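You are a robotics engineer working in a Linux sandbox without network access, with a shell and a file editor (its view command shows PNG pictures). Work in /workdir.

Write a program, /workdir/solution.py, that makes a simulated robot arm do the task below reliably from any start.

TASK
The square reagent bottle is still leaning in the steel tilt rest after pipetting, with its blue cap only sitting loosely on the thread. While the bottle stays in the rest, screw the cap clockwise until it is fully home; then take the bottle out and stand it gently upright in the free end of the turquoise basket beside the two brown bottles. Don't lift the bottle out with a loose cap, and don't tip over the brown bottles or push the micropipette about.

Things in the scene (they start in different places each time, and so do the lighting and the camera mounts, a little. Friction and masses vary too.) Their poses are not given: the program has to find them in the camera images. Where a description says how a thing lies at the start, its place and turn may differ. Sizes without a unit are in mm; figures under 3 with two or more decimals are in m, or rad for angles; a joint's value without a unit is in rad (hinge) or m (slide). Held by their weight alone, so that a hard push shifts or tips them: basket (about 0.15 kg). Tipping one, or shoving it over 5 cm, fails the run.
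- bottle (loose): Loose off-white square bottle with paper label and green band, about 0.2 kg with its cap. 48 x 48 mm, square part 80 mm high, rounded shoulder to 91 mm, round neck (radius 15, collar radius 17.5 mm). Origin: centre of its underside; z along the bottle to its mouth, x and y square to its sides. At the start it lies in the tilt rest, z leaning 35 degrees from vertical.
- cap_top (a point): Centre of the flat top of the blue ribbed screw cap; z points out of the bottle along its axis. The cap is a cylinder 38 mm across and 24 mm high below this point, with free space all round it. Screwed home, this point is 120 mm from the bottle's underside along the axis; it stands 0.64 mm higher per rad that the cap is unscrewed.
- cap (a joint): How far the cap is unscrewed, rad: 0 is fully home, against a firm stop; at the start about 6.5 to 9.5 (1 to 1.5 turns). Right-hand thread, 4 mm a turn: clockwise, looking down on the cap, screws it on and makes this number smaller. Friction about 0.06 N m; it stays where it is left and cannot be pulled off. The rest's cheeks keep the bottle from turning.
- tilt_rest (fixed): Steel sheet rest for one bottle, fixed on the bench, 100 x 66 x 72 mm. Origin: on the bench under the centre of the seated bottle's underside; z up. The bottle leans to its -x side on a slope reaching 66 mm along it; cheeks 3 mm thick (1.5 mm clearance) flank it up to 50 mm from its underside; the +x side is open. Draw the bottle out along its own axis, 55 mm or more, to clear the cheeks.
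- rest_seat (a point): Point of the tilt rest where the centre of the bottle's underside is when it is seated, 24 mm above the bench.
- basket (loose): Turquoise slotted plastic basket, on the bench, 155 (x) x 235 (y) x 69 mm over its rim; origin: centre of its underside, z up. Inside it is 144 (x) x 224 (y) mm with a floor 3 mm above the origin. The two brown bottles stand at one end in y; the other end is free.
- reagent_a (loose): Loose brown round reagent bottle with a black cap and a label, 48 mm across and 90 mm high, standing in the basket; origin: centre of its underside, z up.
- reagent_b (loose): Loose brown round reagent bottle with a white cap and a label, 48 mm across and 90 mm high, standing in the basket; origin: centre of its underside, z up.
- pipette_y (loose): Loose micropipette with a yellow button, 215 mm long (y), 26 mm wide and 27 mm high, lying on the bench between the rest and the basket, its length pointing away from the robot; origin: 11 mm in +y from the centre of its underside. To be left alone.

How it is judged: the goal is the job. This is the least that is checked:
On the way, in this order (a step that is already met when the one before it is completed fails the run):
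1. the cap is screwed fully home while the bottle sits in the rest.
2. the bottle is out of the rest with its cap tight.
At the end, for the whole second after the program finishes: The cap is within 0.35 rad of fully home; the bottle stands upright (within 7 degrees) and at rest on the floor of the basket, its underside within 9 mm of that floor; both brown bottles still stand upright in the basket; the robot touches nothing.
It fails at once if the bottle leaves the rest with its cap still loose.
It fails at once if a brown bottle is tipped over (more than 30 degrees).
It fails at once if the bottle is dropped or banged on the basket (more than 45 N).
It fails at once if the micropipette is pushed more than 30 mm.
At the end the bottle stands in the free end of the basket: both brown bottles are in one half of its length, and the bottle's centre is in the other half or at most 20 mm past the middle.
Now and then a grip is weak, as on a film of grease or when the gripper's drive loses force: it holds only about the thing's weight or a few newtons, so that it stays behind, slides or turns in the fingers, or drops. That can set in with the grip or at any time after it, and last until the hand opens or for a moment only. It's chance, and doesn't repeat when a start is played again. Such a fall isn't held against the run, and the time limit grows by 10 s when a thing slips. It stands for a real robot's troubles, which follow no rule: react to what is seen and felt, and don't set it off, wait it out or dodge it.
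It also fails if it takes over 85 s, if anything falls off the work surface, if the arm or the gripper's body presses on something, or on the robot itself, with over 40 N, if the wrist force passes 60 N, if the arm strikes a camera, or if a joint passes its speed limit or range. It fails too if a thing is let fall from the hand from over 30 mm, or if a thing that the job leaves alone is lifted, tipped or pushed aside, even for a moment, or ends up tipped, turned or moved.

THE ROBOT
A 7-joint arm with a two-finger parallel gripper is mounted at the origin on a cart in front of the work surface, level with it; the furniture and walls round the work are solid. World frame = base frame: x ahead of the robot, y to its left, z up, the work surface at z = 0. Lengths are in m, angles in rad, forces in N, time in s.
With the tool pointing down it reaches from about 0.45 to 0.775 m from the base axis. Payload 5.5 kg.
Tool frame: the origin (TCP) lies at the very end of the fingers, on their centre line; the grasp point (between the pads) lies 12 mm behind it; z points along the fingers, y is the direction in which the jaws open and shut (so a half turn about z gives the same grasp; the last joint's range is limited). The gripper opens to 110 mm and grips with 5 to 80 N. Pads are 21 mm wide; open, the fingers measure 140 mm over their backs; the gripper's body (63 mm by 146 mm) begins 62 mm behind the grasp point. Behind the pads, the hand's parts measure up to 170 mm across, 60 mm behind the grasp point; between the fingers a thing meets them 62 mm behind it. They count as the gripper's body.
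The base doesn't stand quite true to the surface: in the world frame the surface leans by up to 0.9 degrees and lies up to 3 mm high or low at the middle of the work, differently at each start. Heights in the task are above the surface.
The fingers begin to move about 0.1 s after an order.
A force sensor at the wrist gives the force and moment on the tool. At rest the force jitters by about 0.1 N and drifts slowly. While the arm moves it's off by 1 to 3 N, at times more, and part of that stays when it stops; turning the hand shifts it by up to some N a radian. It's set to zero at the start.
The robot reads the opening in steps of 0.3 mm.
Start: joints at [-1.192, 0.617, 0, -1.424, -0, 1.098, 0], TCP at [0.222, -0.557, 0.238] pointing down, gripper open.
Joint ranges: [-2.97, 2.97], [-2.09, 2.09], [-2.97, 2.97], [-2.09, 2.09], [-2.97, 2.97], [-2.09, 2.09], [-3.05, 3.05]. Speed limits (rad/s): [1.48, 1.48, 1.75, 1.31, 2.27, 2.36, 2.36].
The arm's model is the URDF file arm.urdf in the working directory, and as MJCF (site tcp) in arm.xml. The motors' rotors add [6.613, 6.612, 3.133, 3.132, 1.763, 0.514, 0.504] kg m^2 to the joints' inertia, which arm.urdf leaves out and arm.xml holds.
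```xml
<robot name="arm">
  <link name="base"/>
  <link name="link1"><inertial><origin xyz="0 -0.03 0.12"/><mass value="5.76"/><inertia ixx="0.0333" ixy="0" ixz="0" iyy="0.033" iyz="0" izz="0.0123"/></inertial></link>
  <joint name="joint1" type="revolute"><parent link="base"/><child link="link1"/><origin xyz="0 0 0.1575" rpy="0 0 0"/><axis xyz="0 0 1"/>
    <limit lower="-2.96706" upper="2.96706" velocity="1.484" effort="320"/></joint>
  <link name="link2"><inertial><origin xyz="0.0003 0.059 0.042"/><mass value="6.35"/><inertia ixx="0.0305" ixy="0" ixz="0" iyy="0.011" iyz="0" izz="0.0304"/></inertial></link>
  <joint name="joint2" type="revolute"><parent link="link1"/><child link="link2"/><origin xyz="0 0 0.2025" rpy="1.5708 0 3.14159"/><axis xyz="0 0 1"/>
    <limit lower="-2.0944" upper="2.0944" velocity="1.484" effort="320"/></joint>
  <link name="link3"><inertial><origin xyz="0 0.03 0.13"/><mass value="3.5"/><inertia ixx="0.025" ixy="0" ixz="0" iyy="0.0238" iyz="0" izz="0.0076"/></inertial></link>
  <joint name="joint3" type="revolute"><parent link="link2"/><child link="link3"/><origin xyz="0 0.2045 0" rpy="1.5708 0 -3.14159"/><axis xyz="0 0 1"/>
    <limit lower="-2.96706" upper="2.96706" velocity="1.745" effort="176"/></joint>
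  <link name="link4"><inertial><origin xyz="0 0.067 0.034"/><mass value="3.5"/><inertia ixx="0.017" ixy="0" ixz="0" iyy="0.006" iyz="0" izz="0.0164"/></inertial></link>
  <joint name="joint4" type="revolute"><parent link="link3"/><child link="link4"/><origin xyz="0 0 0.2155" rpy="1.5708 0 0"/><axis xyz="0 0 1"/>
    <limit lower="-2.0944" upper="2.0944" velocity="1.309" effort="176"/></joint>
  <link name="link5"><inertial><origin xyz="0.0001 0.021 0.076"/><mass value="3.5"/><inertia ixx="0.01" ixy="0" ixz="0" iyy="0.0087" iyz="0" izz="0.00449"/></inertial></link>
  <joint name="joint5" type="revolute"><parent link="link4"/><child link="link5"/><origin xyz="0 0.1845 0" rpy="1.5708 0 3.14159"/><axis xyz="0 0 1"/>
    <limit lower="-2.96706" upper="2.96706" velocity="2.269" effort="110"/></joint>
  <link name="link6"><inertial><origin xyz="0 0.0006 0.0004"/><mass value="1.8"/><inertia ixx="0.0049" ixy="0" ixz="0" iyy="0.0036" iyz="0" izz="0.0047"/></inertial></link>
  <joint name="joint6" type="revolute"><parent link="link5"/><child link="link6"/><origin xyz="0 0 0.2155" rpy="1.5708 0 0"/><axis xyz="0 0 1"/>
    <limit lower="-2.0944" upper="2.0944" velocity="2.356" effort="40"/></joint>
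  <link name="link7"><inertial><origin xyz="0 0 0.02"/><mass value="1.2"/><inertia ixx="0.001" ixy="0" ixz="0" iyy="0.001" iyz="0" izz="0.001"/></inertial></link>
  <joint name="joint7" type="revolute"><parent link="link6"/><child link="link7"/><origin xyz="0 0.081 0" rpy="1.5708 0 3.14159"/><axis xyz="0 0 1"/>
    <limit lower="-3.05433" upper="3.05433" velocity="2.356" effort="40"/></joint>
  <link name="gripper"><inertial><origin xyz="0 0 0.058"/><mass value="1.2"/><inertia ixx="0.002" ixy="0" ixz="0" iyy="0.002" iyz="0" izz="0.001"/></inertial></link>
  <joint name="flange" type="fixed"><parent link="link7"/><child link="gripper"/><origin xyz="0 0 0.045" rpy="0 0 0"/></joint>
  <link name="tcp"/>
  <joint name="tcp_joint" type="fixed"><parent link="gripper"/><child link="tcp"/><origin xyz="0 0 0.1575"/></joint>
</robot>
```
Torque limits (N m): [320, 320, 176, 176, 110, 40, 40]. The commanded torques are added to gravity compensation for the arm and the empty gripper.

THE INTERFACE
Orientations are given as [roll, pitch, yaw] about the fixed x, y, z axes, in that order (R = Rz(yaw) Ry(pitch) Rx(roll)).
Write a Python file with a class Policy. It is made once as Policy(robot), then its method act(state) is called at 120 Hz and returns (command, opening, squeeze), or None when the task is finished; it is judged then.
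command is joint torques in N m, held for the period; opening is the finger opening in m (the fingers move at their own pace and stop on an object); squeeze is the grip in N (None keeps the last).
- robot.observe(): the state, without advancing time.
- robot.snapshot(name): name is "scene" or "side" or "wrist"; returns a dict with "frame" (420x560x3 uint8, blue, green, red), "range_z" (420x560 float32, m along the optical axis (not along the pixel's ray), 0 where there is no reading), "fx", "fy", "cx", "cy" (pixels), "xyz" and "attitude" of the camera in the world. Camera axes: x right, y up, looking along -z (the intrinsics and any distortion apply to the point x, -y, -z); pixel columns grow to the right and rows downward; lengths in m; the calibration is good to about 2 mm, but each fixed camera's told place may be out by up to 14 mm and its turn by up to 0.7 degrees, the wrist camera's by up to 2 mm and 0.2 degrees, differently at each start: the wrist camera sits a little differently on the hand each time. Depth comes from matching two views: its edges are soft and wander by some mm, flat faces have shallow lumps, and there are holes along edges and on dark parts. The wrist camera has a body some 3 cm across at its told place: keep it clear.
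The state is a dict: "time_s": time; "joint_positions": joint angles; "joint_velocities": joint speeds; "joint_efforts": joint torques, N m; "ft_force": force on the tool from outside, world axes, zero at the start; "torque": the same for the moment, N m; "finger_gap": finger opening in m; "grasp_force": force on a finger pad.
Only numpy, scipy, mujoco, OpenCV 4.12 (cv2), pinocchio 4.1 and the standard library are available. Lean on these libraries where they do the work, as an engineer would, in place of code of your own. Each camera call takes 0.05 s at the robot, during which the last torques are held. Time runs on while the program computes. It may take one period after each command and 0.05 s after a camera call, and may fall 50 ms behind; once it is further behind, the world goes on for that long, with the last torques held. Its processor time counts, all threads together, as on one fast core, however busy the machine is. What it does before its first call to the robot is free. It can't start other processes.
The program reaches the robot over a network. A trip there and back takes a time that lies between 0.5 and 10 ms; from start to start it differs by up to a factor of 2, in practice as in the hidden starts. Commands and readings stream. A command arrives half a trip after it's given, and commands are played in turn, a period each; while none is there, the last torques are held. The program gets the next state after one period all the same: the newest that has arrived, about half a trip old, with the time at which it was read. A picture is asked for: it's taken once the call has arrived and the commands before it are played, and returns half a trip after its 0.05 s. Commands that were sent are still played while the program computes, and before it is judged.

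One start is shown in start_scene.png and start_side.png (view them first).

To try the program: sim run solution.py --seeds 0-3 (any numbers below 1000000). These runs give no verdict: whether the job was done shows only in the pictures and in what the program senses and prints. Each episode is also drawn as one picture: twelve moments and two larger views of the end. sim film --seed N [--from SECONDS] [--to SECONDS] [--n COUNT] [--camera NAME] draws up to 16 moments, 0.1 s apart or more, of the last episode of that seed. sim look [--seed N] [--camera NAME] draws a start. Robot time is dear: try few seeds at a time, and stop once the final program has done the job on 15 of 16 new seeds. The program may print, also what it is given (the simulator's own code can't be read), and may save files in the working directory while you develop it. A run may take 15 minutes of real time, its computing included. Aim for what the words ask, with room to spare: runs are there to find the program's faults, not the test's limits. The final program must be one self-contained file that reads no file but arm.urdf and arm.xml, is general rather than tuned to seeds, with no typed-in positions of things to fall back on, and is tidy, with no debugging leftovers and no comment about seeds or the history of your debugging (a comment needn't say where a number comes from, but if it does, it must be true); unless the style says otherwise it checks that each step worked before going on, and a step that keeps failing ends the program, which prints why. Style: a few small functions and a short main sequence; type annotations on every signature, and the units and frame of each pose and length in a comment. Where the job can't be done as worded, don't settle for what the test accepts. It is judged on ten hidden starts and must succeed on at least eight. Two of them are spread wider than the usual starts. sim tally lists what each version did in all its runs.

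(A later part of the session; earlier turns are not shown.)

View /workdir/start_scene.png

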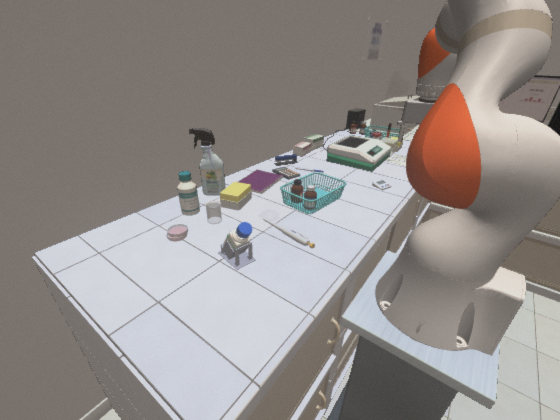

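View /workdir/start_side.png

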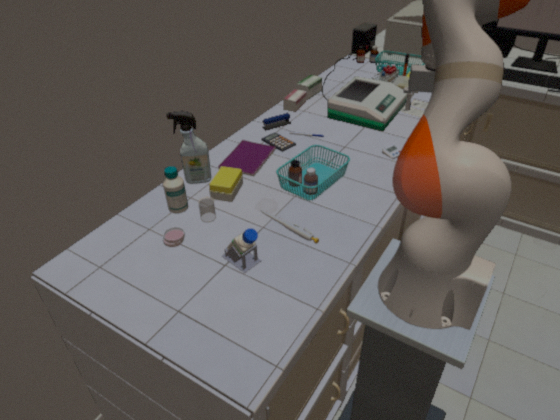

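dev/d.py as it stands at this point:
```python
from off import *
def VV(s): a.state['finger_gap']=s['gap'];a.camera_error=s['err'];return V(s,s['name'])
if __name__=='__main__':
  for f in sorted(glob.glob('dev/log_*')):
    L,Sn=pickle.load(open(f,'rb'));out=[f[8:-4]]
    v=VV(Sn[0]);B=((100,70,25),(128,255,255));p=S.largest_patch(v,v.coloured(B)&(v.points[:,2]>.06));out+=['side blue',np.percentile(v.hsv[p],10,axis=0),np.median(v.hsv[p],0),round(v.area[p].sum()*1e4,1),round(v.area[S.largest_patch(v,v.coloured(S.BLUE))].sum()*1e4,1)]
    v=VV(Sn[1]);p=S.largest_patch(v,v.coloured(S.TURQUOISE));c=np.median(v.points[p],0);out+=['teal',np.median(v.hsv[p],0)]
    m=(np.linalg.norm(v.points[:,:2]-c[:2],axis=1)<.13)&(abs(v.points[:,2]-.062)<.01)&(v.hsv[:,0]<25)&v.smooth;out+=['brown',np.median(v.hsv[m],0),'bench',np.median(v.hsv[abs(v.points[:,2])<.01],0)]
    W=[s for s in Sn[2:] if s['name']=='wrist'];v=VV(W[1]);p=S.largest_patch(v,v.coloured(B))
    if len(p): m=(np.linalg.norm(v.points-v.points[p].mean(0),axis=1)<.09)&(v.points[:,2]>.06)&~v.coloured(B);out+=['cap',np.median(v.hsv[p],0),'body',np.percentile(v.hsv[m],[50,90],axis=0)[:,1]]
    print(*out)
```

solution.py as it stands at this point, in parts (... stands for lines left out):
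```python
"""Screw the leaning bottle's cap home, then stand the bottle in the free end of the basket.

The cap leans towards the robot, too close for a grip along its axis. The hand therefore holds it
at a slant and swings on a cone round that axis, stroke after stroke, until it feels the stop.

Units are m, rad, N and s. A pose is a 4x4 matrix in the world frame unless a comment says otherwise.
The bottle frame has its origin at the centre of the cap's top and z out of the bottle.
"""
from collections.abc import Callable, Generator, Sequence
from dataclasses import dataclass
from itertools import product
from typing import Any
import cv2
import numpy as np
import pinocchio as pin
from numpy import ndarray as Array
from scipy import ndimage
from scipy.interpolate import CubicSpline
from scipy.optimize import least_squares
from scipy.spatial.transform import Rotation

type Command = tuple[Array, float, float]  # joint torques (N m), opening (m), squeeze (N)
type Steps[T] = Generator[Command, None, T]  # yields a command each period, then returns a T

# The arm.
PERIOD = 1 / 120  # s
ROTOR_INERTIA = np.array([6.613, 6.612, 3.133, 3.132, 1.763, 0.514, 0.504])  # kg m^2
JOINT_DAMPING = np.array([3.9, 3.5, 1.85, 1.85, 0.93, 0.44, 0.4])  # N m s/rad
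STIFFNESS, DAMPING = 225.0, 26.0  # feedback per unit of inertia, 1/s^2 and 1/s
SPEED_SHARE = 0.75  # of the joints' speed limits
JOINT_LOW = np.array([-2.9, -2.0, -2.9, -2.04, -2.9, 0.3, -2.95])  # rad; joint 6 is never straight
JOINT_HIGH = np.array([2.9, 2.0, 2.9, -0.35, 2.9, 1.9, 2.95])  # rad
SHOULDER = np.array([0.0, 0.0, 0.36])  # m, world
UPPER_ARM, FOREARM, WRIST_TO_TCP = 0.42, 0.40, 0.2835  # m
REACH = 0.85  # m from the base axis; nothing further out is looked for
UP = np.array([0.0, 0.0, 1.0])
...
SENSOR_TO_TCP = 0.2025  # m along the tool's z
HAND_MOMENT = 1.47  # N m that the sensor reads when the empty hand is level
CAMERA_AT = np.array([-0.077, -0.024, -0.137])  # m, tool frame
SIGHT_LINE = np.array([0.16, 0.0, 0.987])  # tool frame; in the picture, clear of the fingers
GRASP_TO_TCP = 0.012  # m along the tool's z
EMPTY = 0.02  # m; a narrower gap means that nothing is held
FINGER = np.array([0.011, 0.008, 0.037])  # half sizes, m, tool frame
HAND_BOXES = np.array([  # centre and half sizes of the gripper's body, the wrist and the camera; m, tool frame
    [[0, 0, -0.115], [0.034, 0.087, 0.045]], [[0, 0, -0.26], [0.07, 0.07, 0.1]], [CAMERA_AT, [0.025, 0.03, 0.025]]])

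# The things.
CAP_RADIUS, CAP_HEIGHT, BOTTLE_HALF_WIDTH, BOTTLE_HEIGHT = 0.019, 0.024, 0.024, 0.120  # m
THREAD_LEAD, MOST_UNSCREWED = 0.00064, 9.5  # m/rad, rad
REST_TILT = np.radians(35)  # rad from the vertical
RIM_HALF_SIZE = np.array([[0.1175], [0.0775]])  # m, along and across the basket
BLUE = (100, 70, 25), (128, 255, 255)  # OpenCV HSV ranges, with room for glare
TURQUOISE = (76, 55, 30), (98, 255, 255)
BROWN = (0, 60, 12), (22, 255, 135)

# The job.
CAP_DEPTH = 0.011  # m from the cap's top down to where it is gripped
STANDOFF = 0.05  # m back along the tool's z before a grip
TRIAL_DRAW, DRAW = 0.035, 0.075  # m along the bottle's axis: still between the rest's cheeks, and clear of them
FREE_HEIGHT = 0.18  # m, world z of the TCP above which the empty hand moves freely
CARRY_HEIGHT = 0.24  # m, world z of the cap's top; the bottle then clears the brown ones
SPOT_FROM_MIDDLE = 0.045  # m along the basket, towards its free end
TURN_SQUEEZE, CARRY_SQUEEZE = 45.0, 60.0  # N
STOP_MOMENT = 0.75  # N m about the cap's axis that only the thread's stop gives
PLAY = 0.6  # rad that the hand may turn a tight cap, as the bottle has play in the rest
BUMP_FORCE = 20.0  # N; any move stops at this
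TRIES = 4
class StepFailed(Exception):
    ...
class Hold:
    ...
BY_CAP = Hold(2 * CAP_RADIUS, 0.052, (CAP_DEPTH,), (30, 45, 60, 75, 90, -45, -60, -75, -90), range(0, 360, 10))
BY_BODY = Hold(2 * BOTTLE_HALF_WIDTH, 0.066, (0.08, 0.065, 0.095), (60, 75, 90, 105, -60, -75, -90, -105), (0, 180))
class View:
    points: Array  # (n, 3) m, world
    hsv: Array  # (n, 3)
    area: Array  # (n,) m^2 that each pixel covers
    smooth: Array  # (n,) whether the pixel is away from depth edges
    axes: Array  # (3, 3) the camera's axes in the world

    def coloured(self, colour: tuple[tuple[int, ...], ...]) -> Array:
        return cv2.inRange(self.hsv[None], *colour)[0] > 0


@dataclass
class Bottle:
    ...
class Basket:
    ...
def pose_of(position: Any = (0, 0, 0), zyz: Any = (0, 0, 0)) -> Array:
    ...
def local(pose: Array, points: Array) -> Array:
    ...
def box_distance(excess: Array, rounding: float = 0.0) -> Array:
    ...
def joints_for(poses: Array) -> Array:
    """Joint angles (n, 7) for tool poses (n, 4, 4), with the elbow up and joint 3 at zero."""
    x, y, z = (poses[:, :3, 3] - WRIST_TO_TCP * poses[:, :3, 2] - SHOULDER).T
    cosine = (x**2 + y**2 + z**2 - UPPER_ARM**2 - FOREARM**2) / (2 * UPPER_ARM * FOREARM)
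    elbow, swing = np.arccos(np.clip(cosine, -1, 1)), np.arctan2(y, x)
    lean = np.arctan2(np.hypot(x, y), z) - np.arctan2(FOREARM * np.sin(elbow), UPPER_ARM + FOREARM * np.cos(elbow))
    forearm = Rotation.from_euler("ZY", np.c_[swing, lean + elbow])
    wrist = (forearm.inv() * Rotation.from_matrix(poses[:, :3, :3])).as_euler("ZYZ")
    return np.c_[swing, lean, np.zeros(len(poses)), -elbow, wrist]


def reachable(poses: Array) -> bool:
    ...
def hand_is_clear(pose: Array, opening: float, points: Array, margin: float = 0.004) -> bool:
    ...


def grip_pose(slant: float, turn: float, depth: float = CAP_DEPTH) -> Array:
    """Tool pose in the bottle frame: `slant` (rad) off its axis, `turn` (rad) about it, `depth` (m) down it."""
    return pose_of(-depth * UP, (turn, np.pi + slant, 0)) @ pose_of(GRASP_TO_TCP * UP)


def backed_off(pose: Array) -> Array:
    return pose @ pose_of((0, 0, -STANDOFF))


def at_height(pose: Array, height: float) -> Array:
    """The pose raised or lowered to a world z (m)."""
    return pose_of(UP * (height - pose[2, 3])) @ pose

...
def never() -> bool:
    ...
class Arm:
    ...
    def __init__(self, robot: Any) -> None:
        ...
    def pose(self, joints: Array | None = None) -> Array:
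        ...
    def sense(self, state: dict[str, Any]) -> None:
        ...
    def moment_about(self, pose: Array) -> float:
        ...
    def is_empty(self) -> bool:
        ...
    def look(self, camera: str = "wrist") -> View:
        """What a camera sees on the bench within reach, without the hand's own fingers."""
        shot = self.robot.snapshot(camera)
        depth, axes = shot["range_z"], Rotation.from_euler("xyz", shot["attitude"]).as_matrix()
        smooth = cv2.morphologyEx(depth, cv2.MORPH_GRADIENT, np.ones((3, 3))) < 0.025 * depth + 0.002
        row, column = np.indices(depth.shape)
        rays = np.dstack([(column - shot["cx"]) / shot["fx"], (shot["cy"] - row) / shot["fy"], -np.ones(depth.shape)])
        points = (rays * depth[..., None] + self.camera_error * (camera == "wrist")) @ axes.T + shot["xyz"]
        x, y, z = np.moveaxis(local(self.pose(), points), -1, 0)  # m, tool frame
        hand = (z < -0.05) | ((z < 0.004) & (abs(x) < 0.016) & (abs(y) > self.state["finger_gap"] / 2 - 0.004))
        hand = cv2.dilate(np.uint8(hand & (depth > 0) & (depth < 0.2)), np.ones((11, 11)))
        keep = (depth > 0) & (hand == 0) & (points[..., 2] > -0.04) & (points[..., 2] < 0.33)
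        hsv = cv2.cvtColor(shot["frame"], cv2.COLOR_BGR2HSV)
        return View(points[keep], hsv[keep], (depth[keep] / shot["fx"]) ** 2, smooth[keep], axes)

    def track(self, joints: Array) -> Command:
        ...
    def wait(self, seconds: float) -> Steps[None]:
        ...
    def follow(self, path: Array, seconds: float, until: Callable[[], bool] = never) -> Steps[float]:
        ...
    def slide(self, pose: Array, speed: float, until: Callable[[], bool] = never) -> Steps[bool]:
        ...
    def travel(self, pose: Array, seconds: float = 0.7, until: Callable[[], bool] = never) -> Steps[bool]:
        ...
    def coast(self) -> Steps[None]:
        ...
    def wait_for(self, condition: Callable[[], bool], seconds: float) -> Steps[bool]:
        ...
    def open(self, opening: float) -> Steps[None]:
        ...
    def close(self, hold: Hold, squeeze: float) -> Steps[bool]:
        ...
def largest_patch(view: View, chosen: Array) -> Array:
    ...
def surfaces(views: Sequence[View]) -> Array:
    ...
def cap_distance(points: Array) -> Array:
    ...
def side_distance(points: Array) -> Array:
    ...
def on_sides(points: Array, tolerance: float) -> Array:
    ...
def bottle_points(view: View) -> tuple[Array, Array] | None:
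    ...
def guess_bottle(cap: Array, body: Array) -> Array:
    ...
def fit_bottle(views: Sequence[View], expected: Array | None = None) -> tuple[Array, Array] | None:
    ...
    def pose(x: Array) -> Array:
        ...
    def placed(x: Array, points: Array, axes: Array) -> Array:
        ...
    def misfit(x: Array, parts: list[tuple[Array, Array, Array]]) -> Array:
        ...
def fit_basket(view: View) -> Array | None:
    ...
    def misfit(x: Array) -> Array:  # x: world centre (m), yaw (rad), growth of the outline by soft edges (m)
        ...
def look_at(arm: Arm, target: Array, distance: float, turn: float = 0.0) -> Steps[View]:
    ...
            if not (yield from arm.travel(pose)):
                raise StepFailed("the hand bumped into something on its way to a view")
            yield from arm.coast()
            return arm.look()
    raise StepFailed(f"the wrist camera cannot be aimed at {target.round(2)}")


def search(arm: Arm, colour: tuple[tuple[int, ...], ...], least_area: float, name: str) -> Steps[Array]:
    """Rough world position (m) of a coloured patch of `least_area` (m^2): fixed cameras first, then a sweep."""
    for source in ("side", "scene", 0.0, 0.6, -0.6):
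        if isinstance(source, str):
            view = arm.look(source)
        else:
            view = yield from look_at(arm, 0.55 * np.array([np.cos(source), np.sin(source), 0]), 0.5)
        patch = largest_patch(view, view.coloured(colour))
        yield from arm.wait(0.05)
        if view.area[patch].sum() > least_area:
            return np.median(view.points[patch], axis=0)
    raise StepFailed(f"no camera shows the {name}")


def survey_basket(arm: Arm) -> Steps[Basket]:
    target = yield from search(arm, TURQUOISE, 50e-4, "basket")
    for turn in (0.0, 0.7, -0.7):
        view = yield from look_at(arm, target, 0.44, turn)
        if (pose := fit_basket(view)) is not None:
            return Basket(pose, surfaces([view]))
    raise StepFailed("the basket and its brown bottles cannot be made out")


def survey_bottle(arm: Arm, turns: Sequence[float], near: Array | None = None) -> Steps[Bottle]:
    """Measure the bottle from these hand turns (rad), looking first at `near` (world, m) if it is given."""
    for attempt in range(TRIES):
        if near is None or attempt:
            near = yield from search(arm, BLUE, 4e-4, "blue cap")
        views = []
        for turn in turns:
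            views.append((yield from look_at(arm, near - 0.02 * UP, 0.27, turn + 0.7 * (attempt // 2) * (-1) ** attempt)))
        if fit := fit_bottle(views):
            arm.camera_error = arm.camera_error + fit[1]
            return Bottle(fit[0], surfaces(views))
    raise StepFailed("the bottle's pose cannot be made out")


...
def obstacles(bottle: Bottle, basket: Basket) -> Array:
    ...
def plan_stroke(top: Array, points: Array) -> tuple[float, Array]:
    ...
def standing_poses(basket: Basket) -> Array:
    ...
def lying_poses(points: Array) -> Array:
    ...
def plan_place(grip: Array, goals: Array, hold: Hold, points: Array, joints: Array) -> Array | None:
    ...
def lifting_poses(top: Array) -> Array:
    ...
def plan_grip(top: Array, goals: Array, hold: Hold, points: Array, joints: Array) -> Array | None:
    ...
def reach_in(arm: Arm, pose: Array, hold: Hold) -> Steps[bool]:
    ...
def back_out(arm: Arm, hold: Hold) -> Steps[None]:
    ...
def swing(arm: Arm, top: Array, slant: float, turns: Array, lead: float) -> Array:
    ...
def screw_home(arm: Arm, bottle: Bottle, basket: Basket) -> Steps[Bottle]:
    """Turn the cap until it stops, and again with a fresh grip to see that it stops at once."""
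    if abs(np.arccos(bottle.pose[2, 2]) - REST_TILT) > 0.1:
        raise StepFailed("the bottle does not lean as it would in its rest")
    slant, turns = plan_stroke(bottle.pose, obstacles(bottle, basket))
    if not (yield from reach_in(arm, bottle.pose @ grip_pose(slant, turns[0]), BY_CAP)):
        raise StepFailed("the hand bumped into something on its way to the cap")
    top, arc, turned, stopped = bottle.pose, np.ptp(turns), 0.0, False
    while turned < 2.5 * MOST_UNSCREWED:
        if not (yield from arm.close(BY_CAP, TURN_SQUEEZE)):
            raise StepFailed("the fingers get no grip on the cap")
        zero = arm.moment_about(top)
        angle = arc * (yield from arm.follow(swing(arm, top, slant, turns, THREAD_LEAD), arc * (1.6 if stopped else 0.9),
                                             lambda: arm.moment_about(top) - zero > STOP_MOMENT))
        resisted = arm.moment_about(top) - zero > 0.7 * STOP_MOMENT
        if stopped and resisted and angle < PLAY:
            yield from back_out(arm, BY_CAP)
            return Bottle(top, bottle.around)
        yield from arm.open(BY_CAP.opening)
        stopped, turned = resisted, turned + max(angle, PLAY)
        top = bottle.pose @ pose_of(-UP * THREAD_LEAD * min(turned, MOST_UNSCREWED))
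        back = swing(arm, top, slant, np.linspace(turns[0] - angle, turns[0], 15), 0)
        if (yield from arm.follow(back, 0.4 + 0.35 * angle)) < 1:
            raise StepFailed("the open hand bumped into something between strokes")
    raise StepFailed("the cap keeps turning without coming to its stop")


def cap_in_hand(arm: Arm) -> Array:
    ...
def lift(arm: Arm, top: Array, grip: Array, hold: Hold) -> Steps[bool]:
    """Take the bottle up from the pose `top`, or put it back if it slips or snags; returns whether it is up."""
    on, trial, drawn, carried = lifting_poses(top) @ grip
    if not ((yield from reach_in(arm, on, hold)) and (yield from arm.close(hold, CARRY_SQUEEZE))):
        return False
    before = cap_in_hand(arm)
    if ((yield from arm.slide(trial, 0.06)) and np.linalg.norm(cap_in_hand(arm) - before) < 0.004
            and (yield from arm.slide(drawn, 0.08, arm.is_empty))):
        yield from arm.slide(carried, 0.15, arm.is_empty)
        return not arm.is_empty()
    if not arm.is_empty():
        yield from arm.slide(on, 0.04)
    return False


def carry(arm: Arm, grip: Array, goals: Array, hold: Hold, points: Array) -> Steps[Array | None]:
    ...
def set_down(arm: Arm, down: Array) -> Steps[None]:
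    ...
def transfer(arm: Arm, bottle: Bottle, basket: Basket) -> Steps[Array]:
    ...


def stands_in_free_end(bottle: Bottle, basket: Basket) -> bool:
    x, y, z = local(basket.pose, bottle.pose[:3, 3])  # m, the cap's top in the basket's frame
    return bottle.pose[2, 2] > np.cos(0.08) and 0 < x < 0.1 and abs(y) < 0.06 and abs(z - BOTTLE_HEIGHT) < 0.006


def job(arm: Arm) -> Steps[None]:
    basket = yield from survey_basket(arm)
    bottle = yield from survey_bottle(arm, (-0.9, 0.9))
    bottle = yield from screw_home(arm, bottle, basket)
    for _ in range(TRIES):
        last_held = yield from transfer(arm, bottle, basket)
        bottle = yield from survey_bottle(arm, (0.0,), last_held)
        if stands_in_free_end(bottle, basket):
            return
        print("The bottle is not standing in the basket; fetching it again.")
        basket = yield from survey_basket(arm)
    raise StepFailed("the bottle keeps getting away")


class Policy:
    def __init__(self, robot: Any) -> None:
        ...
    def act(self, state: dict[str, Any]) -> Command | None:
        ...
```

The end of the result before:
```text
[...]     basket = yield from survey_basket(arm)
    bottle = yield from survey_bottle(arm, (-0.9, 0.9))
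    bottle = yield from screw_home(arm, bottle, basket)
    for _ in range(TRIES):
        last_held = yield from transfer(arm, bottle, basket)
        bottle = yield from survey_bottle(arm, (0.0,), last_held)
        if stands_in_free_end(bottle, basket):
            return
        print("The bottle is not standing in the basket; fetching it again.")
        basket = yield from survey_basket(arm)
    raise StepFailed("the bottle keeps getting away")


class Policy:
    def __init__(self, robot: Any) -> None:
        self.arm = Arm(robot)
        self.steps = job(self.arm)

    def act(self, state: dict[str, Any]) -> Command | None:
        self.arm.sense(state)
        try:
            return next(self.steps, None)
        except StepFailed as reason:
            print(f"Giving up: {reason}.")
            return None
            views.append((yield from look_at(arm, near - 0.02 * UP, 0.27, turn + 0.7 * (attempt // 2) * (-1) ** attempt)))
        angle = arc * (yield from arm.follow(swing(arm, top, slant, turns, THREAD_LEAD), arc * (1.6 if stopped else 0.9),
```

```bash
cd /workdir; python - <<'E'
s=open('solution.py').read()
def rep(a,b,n=1):
    global s
    assert s.count(a)==n,(a,s.count(a));s=s.replace(a,b)
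def cut(a,b,new):
    global s
    i=s.index(a);j=s.index(b,i);s=s[:i]+new+s[j:]
rep("towards the robot, too close for a grip along its axis. The hand therefore holds it\nat a slant","towards the robot, as a rule too close for a grip along its axis. So the hand holds it\nat a slant")
rep("type Steps[T]","type Colour = tuple[tuple[int, int, int], tuple[int, int, int]]  # lowest and highest OpenCV HSV\ntype Steps[T]")
rep("colour: tuple[tuple[int, ...], ...]","colour: Colour",2)
rep("return cv2.inRange(self.hsv[None], *colour)[0] > 0","return cv2.inRange(self.hsv[None], *colour)[0] > 0 if len(self.hsv) else np.zeros(0, bool)")
rep("  # OpenCV HSV ranges, with room for glare","  # with room for glare")
rep("elbow, swing = np","elbow, bearing = np");rep("np.c_[swing, lean","np.c_[bearing, lean",2)
rep("What a camera sees on the bench within reach, without","What a camera sees between the bench and 0.33 m above it, without")
rep("def backed_off(pose: Array) -> Array:\n",'def backed_off(pose: Array) -> Array:\n    """The tool pose from which the hand goes straight in to `pose`."""\n')
cut("def search(","        if isinstance(source",'''def search(arm: Arm, colour: Colour, least_area: float, name: str, first: int = 0) -> Steps[Array]:
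    """Rough world position (m) of a coloured patch of `least_area` (m^2), trying the sources from `first` on."""
    sources = ("side", "scene", 0.0, 0.6, -0.6)  # fixed cameras, then the wrist camera at these bearings (rad)
    for source in sources[first:] + sources[:first]:
''')
cut("    for attempt in range(TRIES):\n        if near is None","        if fit := fit_bottle(views)",'''    for attempt in range(0 if near is None else -1, TRIES):
        if attempt >= 0:
            near = yield from search(arm, BLUE, 4e-4, "blue cap", attempt)
        views, aside = [], {1: 0.5, 2: -0.5}.get(attempt, 0.0)
        for turn in turns:
            views.append((yield from look_at(arm, near - 0.02 * UP, 0.27, turn + aside)))
''')
rep('''        zero = arm.moment_about(top)
        angle = arc * (yield from arm.follow(swing(arm, top, slant, turns, THREAD_LEAD), arc * (1.6 if stopped else 0.9),
                                             lambda: arm.moment_about(top) - zero > STOP_MOMENT))
''','''        zero, stroke = arm.moment_about(top), swing(arm, top, slant, turns, THREAD_LEAD)
        seconds = arc * (1.6 if stopped else 0.9)
        angle = arc * (yield from arm.follow(stroke, seconds, lambda: arm.moment_about(top) - zero > STOP_MOMENT))
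''')
rep("            yield from back_out(arm, BY_CAP)\n            return Bottle",'            print(f"The cap is home after {turned:.1f} rad of strokes.")\n            yield from back_out(arm, BY_CAP)\n            return Bottle')
rep("    before = cap_in_hand(arm)\n","    before, zero = cap_in_hand(arm), arm.force[2]\n")
rep("arm.slide(on, 0.04)","arm.slide(on, 0.04, lambda: arm.force[2] - zero > 6)")
rep("        if stands_in_free_end(bottle, basket):\n",'        if stands_in_free_end(bottle, basket):\n            print("The bottle stands upright in the free end of the basket.")\n')
rep("def survey_basket(arm: Arm) -> Steps[Basket]:\n",'def survey_basket(arm: Arm) -> Steps[Basket]:\n    """Find the basket and measure it with the wrist camera."""\n')
rep("def job(arm: Arm) -> Steps[None]:\n",'def job(arm: Arm) -> Steps[None]:\n    """The main sequence."""\n')
open('solution.py','w').write(s)
E
awk 'length>120' solution.py; cat > dev/i.py <<'E'
from d import *
for f in sorted(glob.glob('dev/log_*')):
    L,Sn=pickle.load(open(f,'rb'));o=[]
    for s in Sn[:2]:
        v=VV(s);m=v.coloured(S.BLUE)
        for k in range(2): p=S.largest_patch(v,m);o.append(round(float(v.area[p].sum()*1e4),1));m[p]=False
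    print(o,end=' ')
E
python dev/i.py; echo; sim run solution.py --seeds 100-107
```

```text
[11.0, 2.6, 4.1, 0.6] [6.8, 0.7, 13.4, 1.0] [9.0, 1.3, 2.5, 0.9] [11.3, 1.3, 10.8, 0.1] [11.1, 1.9, 13.1, 0.0] [11.4, 0.4, 8.5, 1.6] [9.4, 2.7, 11.7, 0.0] [11.5, 0.1, 2.3, 1.5] [7.4, 0.2, 12.3, 0.3] [11.0, 0.1, 5.0, 1.7] [10.2, 0.7, 0.0, 0.0] [8.8, 0.0, 13.2, 0.9] [11.0, 0.1, 5.4, 1.6] [8.8, 0.0, 13.3, 0.9] [7.4, 0.2, 11.9, 0.3] [7.4, 0.2, 11.9, 0.3] [8.8, 0.0, 13.3, 0.9] [10.5, 0.4, 11.7, 0.9] [10.4, 1.9, 8.1, 0.1] 
seed 100: ran (42.29 s, 0.28 s of it while the program computed)
  peaks (forces smoothed over 0.04 s; joint_speed as a share of its limit): {'wrist_N': 11.39, 'joint_speed': 0.75}
  printed:
    The cap is home after 9.4 rad of strokes.
    The bottle stands upright in the free end of the basket.
seed 101: ran (41.88 s, 0.42 s of it while the program computed)
  peaks (forces smoothed over 0.04 s; joint_speed as a share of its limit): {'wrist_N': 8.2, 'joint_speed': 0.75}
  printed:
    The cap is home after 9.4 rad of strokes.
    The bottle stands upright in the free end of the basket.
seed 102: ran (41.5 s, 0.23 s of it while the program computed)
  peaks (forces smoothed over 0.04 s; joint_speed as a share of its limit): {'wrist_N': 12.83, 'joint_speed': 0.75}
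  printed:
    The cap is home after 9.0 rad of strokes.
    The bottle stands upright in the free end of the basket.
seed 103: ran (37.08 s, 0.26 s of it while the program computed)
  peaks (forces smoothed over 0.04 s; joint_speed as a share of its limit): {'wrist_N': 16.0, 'joint_speed': 0.75}
  printed:
    The cap is home after 7.4 rad of strokes.
    The bottle stands upright in the free end of the basket.
seed 104: ran (43.21 s, 0.33 s of it while the program computed)
  peaks (forces smoothed over 0.04 s; joint_speed as a share of its limit): {'wrist_N': 6.21, 'joint_speed': 0.76}
  printed:
    The cap is home after 9.9 rad of strokes.
    The bottle stands upright in the free end of the basket.
seed 105: ran (38.53 s, 0.41 s of it while the program computed)
  peaks (forces smoothed over 0.04 s; joint_speed as a share of its limit): {'wrist_N': 7.23, 'joint_speed': 0.75}
  printed:
    The cap is home after 8.0 rad of strokes.
    The bottle stands upright in the free end of the basket.
seed 106: ran (38.73 s, 0.3 s of it while the program computed)
  peaks (forces smoothed over 0.04 s; joint_speed as a share of its limit): {'wrist_N': 7.03, 'joint_speed': 0.75}
  printed:
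    The cap is home after 7.2 rad of strokes.
    The bottle stands upright in the free end of the basket.
seed 107: ran (41.06 s, 0.24 s of it while the program computed)
  peaks (forces smoothed over 0.04 s; joint_speed as a share of its limit): {'wrist_N': 8.25, 'joint_speed': 0.75}
  printed:
    The cap is home after 9.3 rad of strokes.
    The bottle stands upright in the free end of the basket.
seed 100 drawn, picture: /workdir/pics/film_33_100.png
seed 101 drawn, picture: /workdir/pics/film_33_101.png
seed 102 drawn, picture: /workdir/pics/film_33_102.png
seed 103 drawn, picture: /workdir/pics/film_33_103.png
seed 104 drawn, picture: /workdir/pics/film_33_104.png
seed 105 drawn, picture: /workdir/pics/film_33_105.png
seed 106 drawn, picture: /workdir/pics/film_33_106.png
seed 107 drawn, picture: /workdir/pics/film_33_107.png
8 run
```

```bash
cd /workdir; sim run solution.py --seeds 108-115 | grep -v drawn; python -c "
import cv2,numpy as np,glob
for k,r in enumerate((range(100,108),range(108,116))):
    im=[]
    for s in r:
        f=cv2.imread(sorted(glob.glob(f'pics/film_*_{s}.png'))[-1]);a=np.hstack([cv2.resize(f[:225,:300],(400,300)),cv2.resize(f[675:],(800,300))]);cv2.putText(a,str(s),(5,290),0,1,(0,0,255),2);im.append(a)
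    cv2.imwrite(f'pics/m{k}.png',np.vstack([np.hstack(im[i:i+2]) for i in range(0,8,2)]))
"
```

View /workdir/pics/m0.png

View /workdir/pics/m1.png

```text
seed 108: ran (40.36 s, 0.24 s of it while the program computed)
  peaks (forces smoothed over 0.04 s; joint_speed as a share of its limit): {'wrist_N': 11.87, 'joint_speed': 0.76}
  printed:
    The cap is home after 7.9 rad of strokes.
    The bottle stands upright in the free end of the basket.
seed 109: ran (43.35 s, 0.24 s of it while the program computed)
  peaks (forces smoothed over 0.04 s; joint_speed as a share of its limit): {'wrist_N': 7.99, 'joint_speed': 0.75}
  printed:
    The cap is home after 9.7 rad of strokes.
    The bottle stands upright in the free end of the basket.
seed 110: ran (41.74 s, 0.23 s of it while the program computed)
  peaks (forces smoothed over 0.04 s; joint_speed as a share of its limit): {'wrist_N': 7.02, 'joint_speed': 0.75}
  printed:
    The cap is home after 8.1 rad of strokes.
    The bottle stands upright in the free end of the basket.
seed 111: ran (43.89 s, 0.18 s of it while the program computed)
  peaks (forces smoothed over 0.04 s; joint_speed as a share of its limit): {'wrist_N': 7.55, 'joint_speed': 0.75}
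  printed:
    The cap is home after 10.0 rad of strokes.
    The bottle stands upright in the free end of the basket.
seed 112: ran (37.1 s, 0.19 s of it while the program computed)
  peaks (forces smoothed over 0.04 s; joint_speed as a share of its limit): {'wrist_N': 7.84, 'joint_speed': 0.75}
  printed:
    The cap is home after 7.5 rad of strokes.
    The bottle stands upright in the free end of the basket.
seed 113: ran (38.9 s, 0.17 s of it while the program computed)
  peaks (forces smoothed over 0.04 s; joint_speed as a share of its limit): {'wrist_N': 7.66, 'joint_speed': 0.75}
  printed:
    The cap is home after 7.6 rad of strokes.
    The bottle stands upright in the free end of the basket.
seed 114: ran (37.33 s, 0.23 s of it while the program computed)
  peaks (forces smoothed over 0.04 s; joint_speed as a share of its limit): {'wrist_N': 14.73, 'joint_speed': 0.75}
  printed:
    The cap is home after 7.4 rad of strokes.
    The bottle stands upright in the free end of the basket.
seed 115: ran (41.46 s, 0.22 s of it while the program computed)
  peaks (forces smoothed over 0.04 s; joint_speed as a share of its limit): {'wrist_N': 11.66, 'joint_speed': 0.75}
  printed:
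    The cap is home after 9.5 rad of strokes.
    The bottle stands upright in the free end of the basket.
8 run
```

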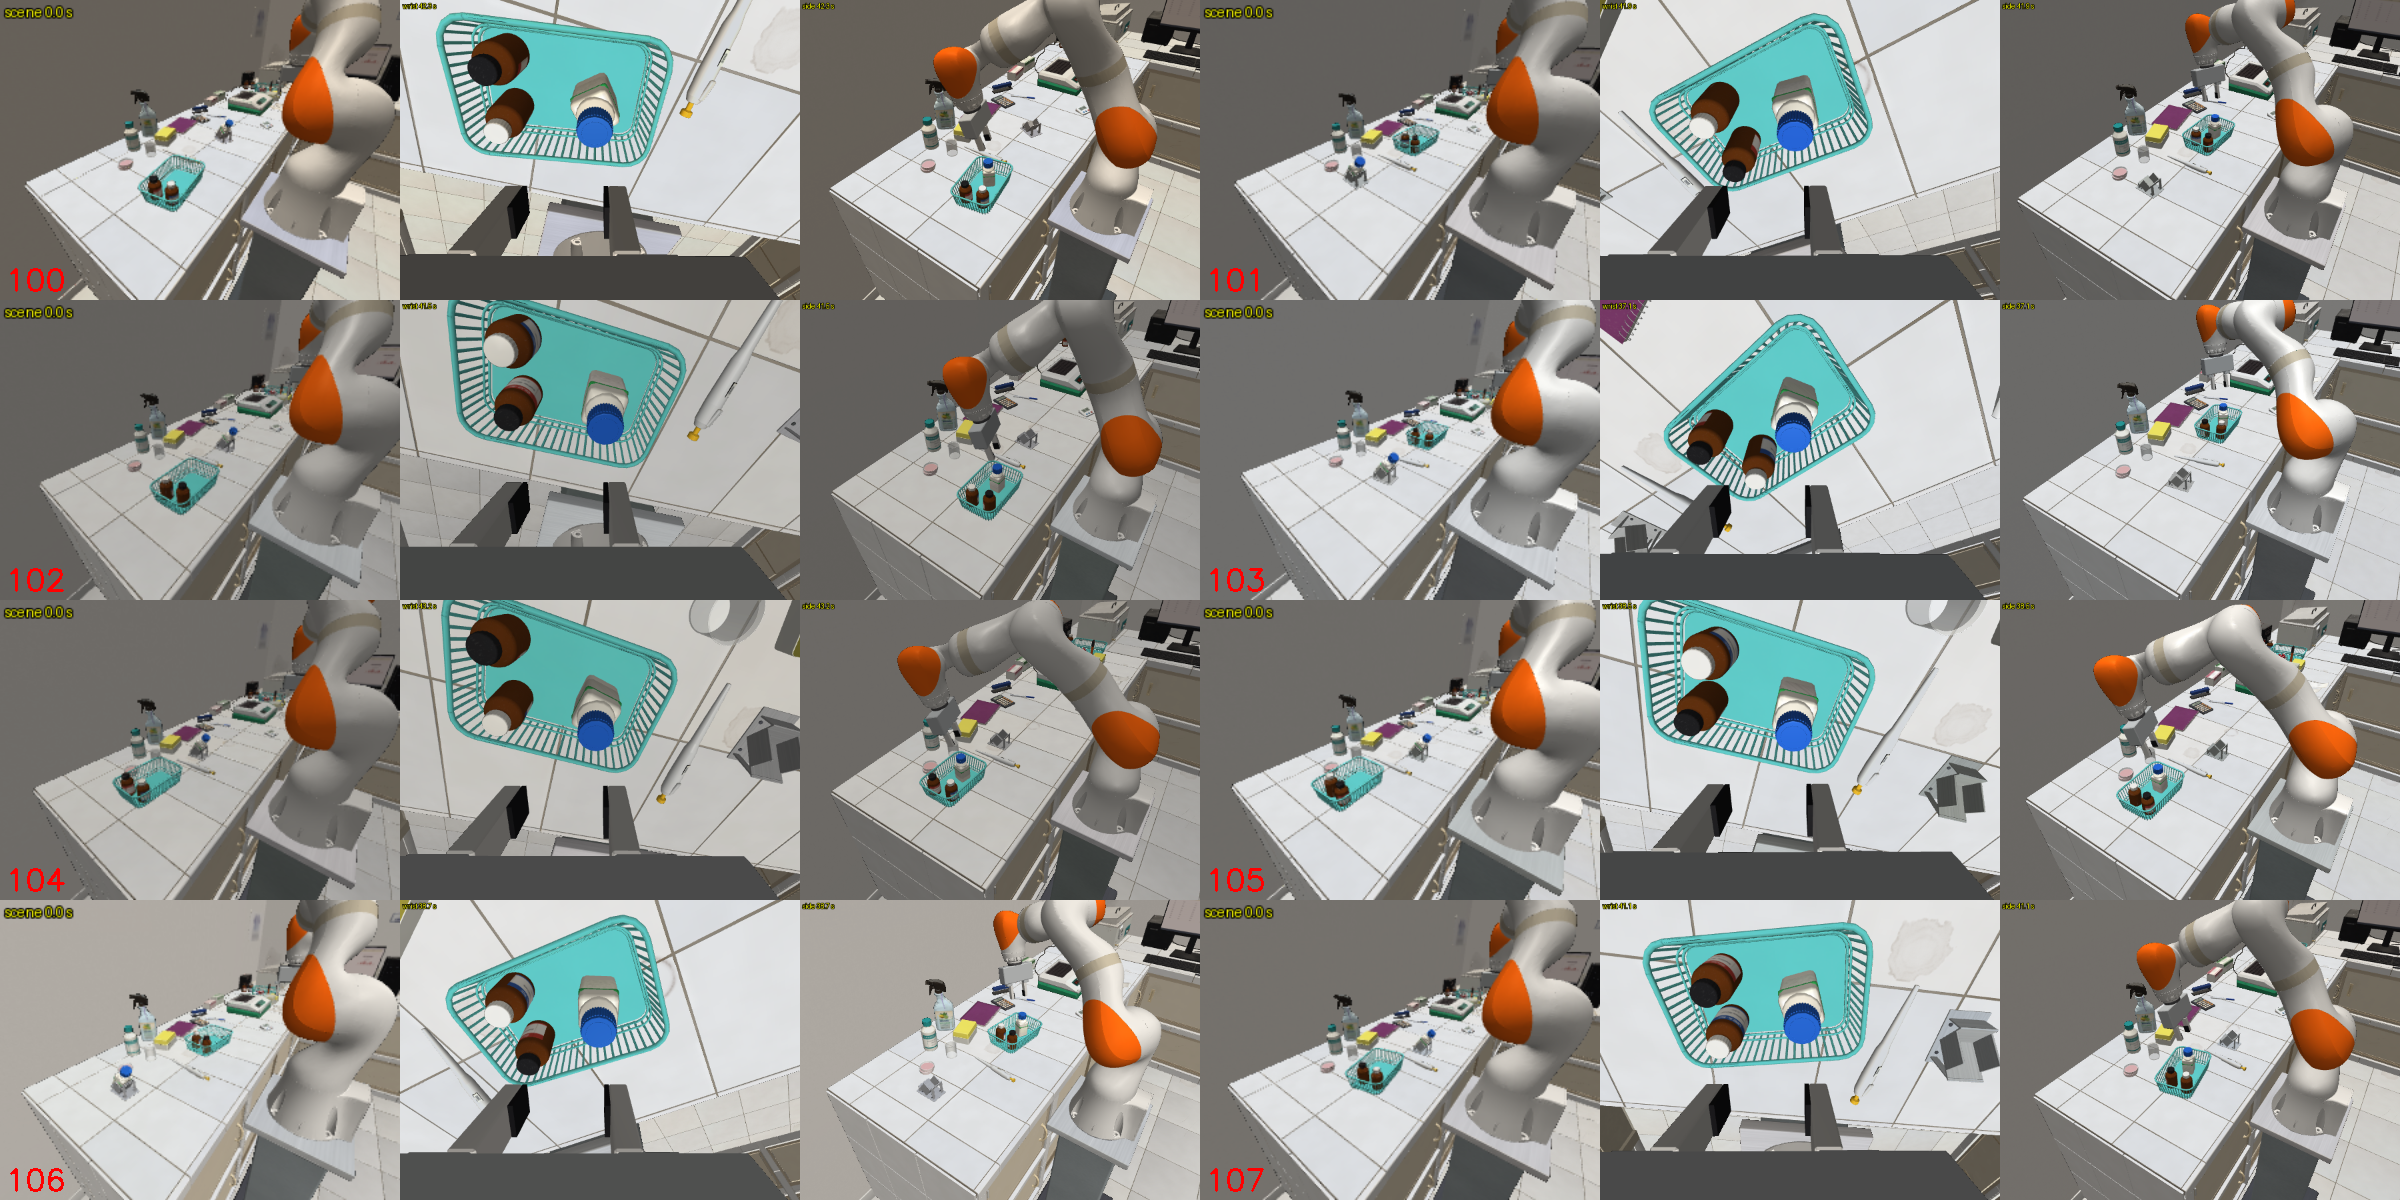

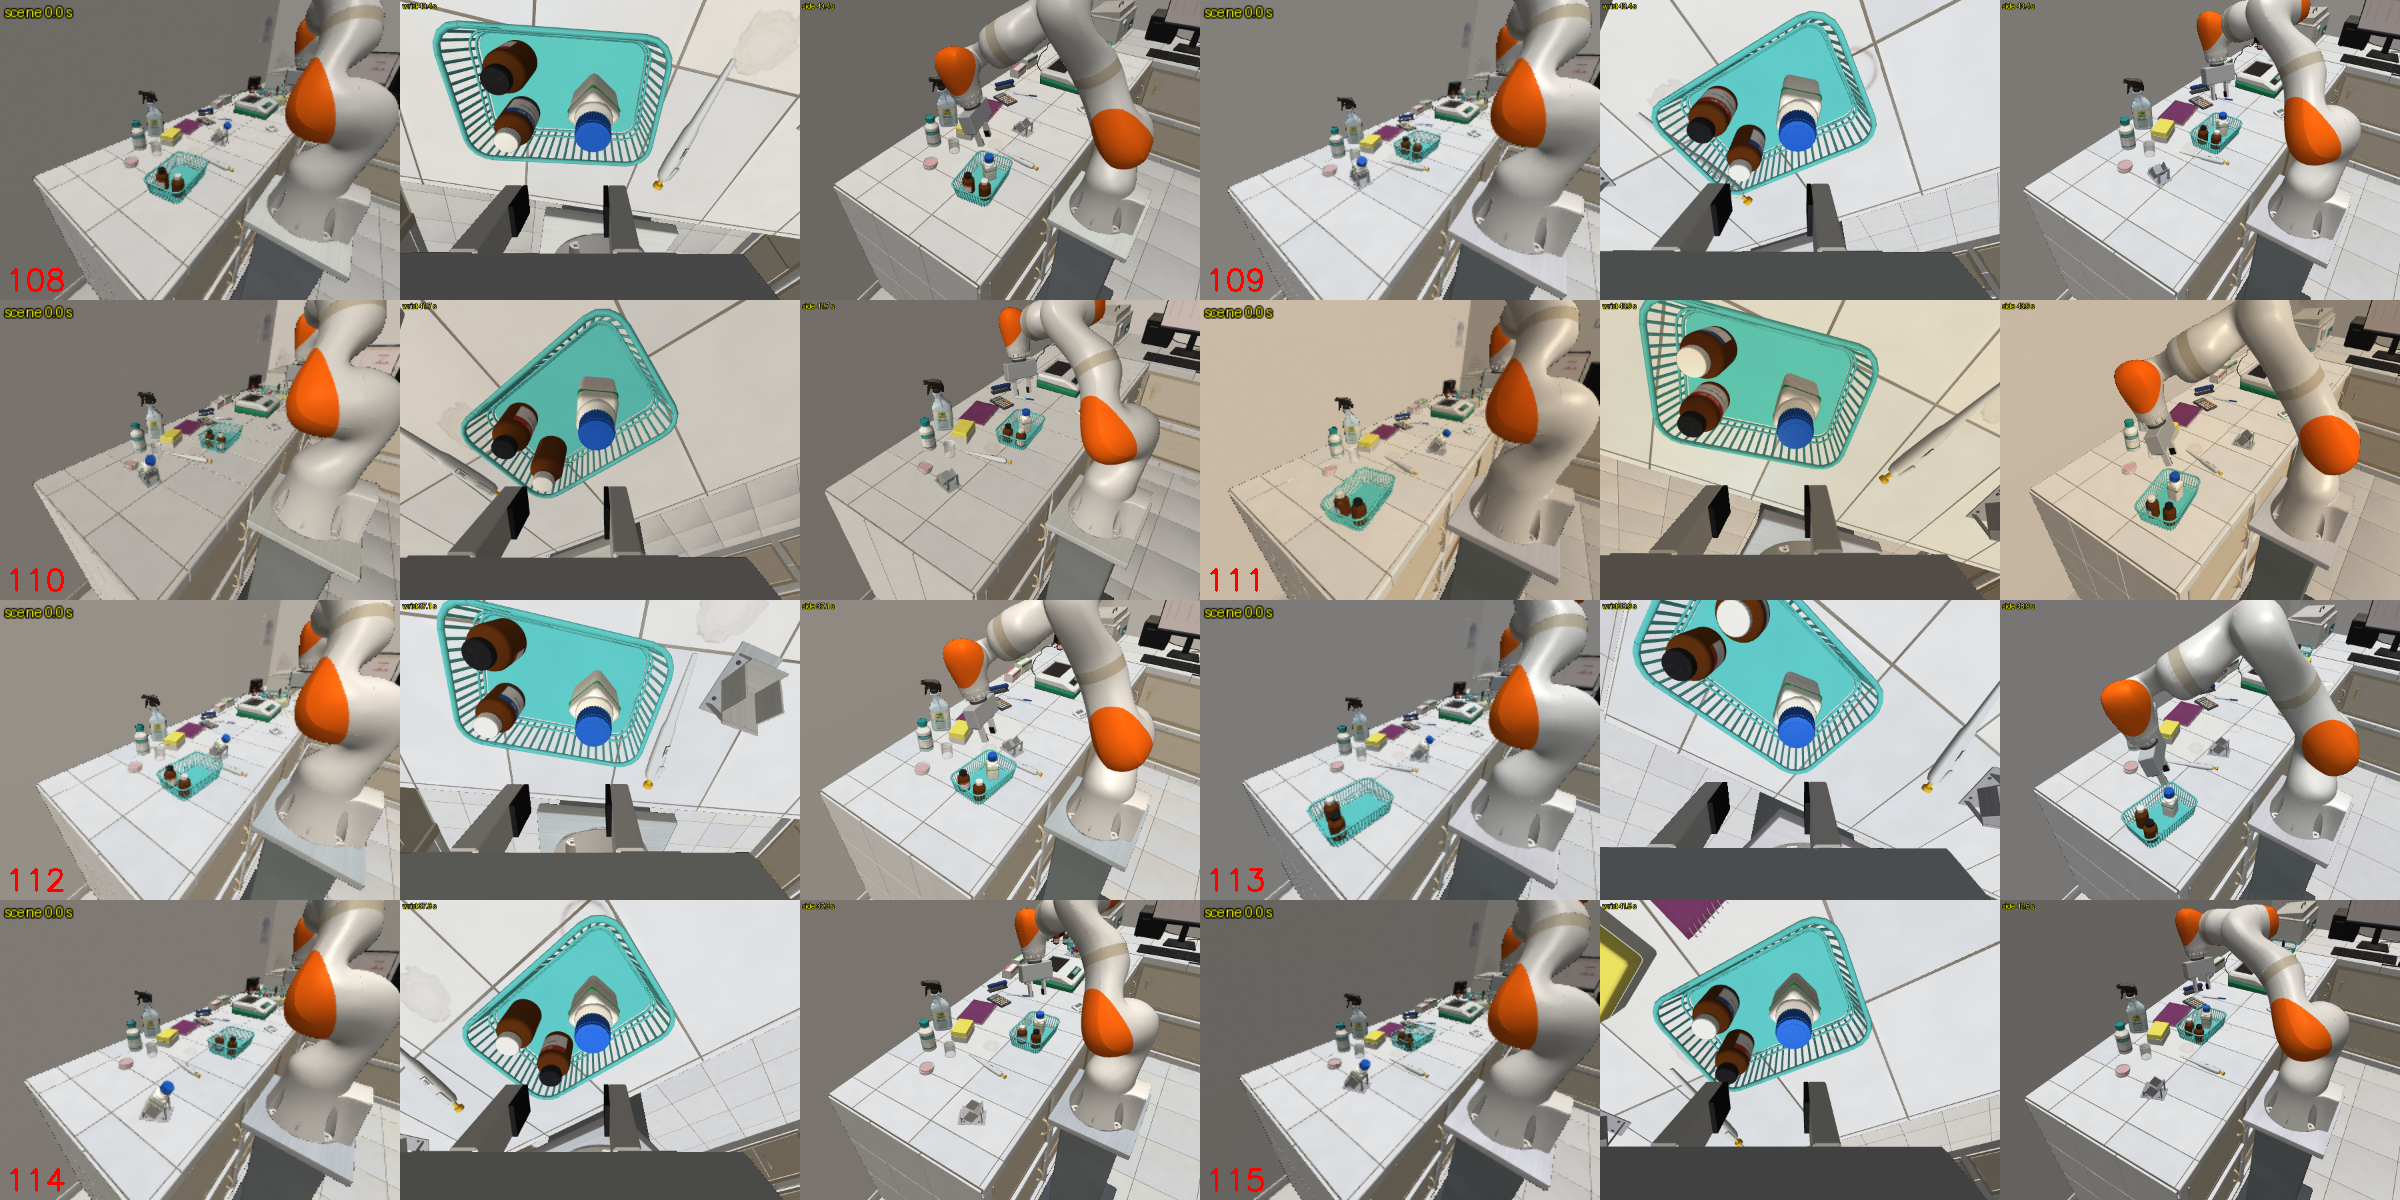

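```bash
cd /workdir; sim tally | tail -25; grep -nE "open\(\"|pickle|seed|urdf" solution.py; wc -l solution.py
```

```text
version 1, dev/probe0.py: 3 runs, on seeds 0-2; peak wrist force 0 N, highest fall 0 mm, largest shift of a thing to be left alone 1 mm
version 2, dev/probe1.py: 3 runs, on seeds 0-2; peak wrist force 3 N, highest fall 0 mm, largest shift of a thing to be left alone 1 mm
version 3, dev/logged.py: 1 runs, on seeds 0; peak wrist force 9 N, highest fall 0 mm, largest shift of a thing to be left alone 1 mm
version 4, dev/logged.py: 6 runs, on seeds 1-6; peak wrist force 11 N, highest fall 0 mm, largest shift of a thing to be left alone 1 mm
version 5, dev/logged.py: 1 runs, on seeds 7; peak wrist force 8 N, highest fall 4 mm, largest shift of a thing to be left alone 0 mm
version 6, dev/logged.py: 2 runs, on seeds 8-9; peak wrist force 6 N, highest fall 41 mm, largest shift of a thing to be left alone 11 mm
version 7, dev/logged.py: 2 runs, on seeds 10-11; peak wrist force 10 N, highest fall 78 mm, largest shift of a thing to be left alone 1 mm
version 8, dev/logged.py: 3 runs, on seeds 8-10; peak wrist force 8 N, highest fall 90 mm, largest shift of a thing to be left alone 1 mm
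version 9, dev/logged.py: 2 runs, on seeds 8,10; peak wrist force 12 N, highest fall 91 mm, largest shift of a thing to be left alone 1 mm
version 10, dev/logged.py: 1 runs, on seeds 12; peak wrist force 9 N, highest fall 0 mm, largest shift of a thing to be left alone 0 mm
version 11, dev/logged.py: 1 runs, on seeds 13; peak wrist force 10 N, highest fall 0 mm, largest shift of a thing to be left alone 0 mm
version 12, solution.py as it stands: 16 runs, on seeds 100-115; peak wrist force 16 N, highest fall 0 mm, largest shift of a thing to be left alone 1 mm
187:        self.model = pin.buildModelFromUrdf("arm.urdf")
709 solution.py
```

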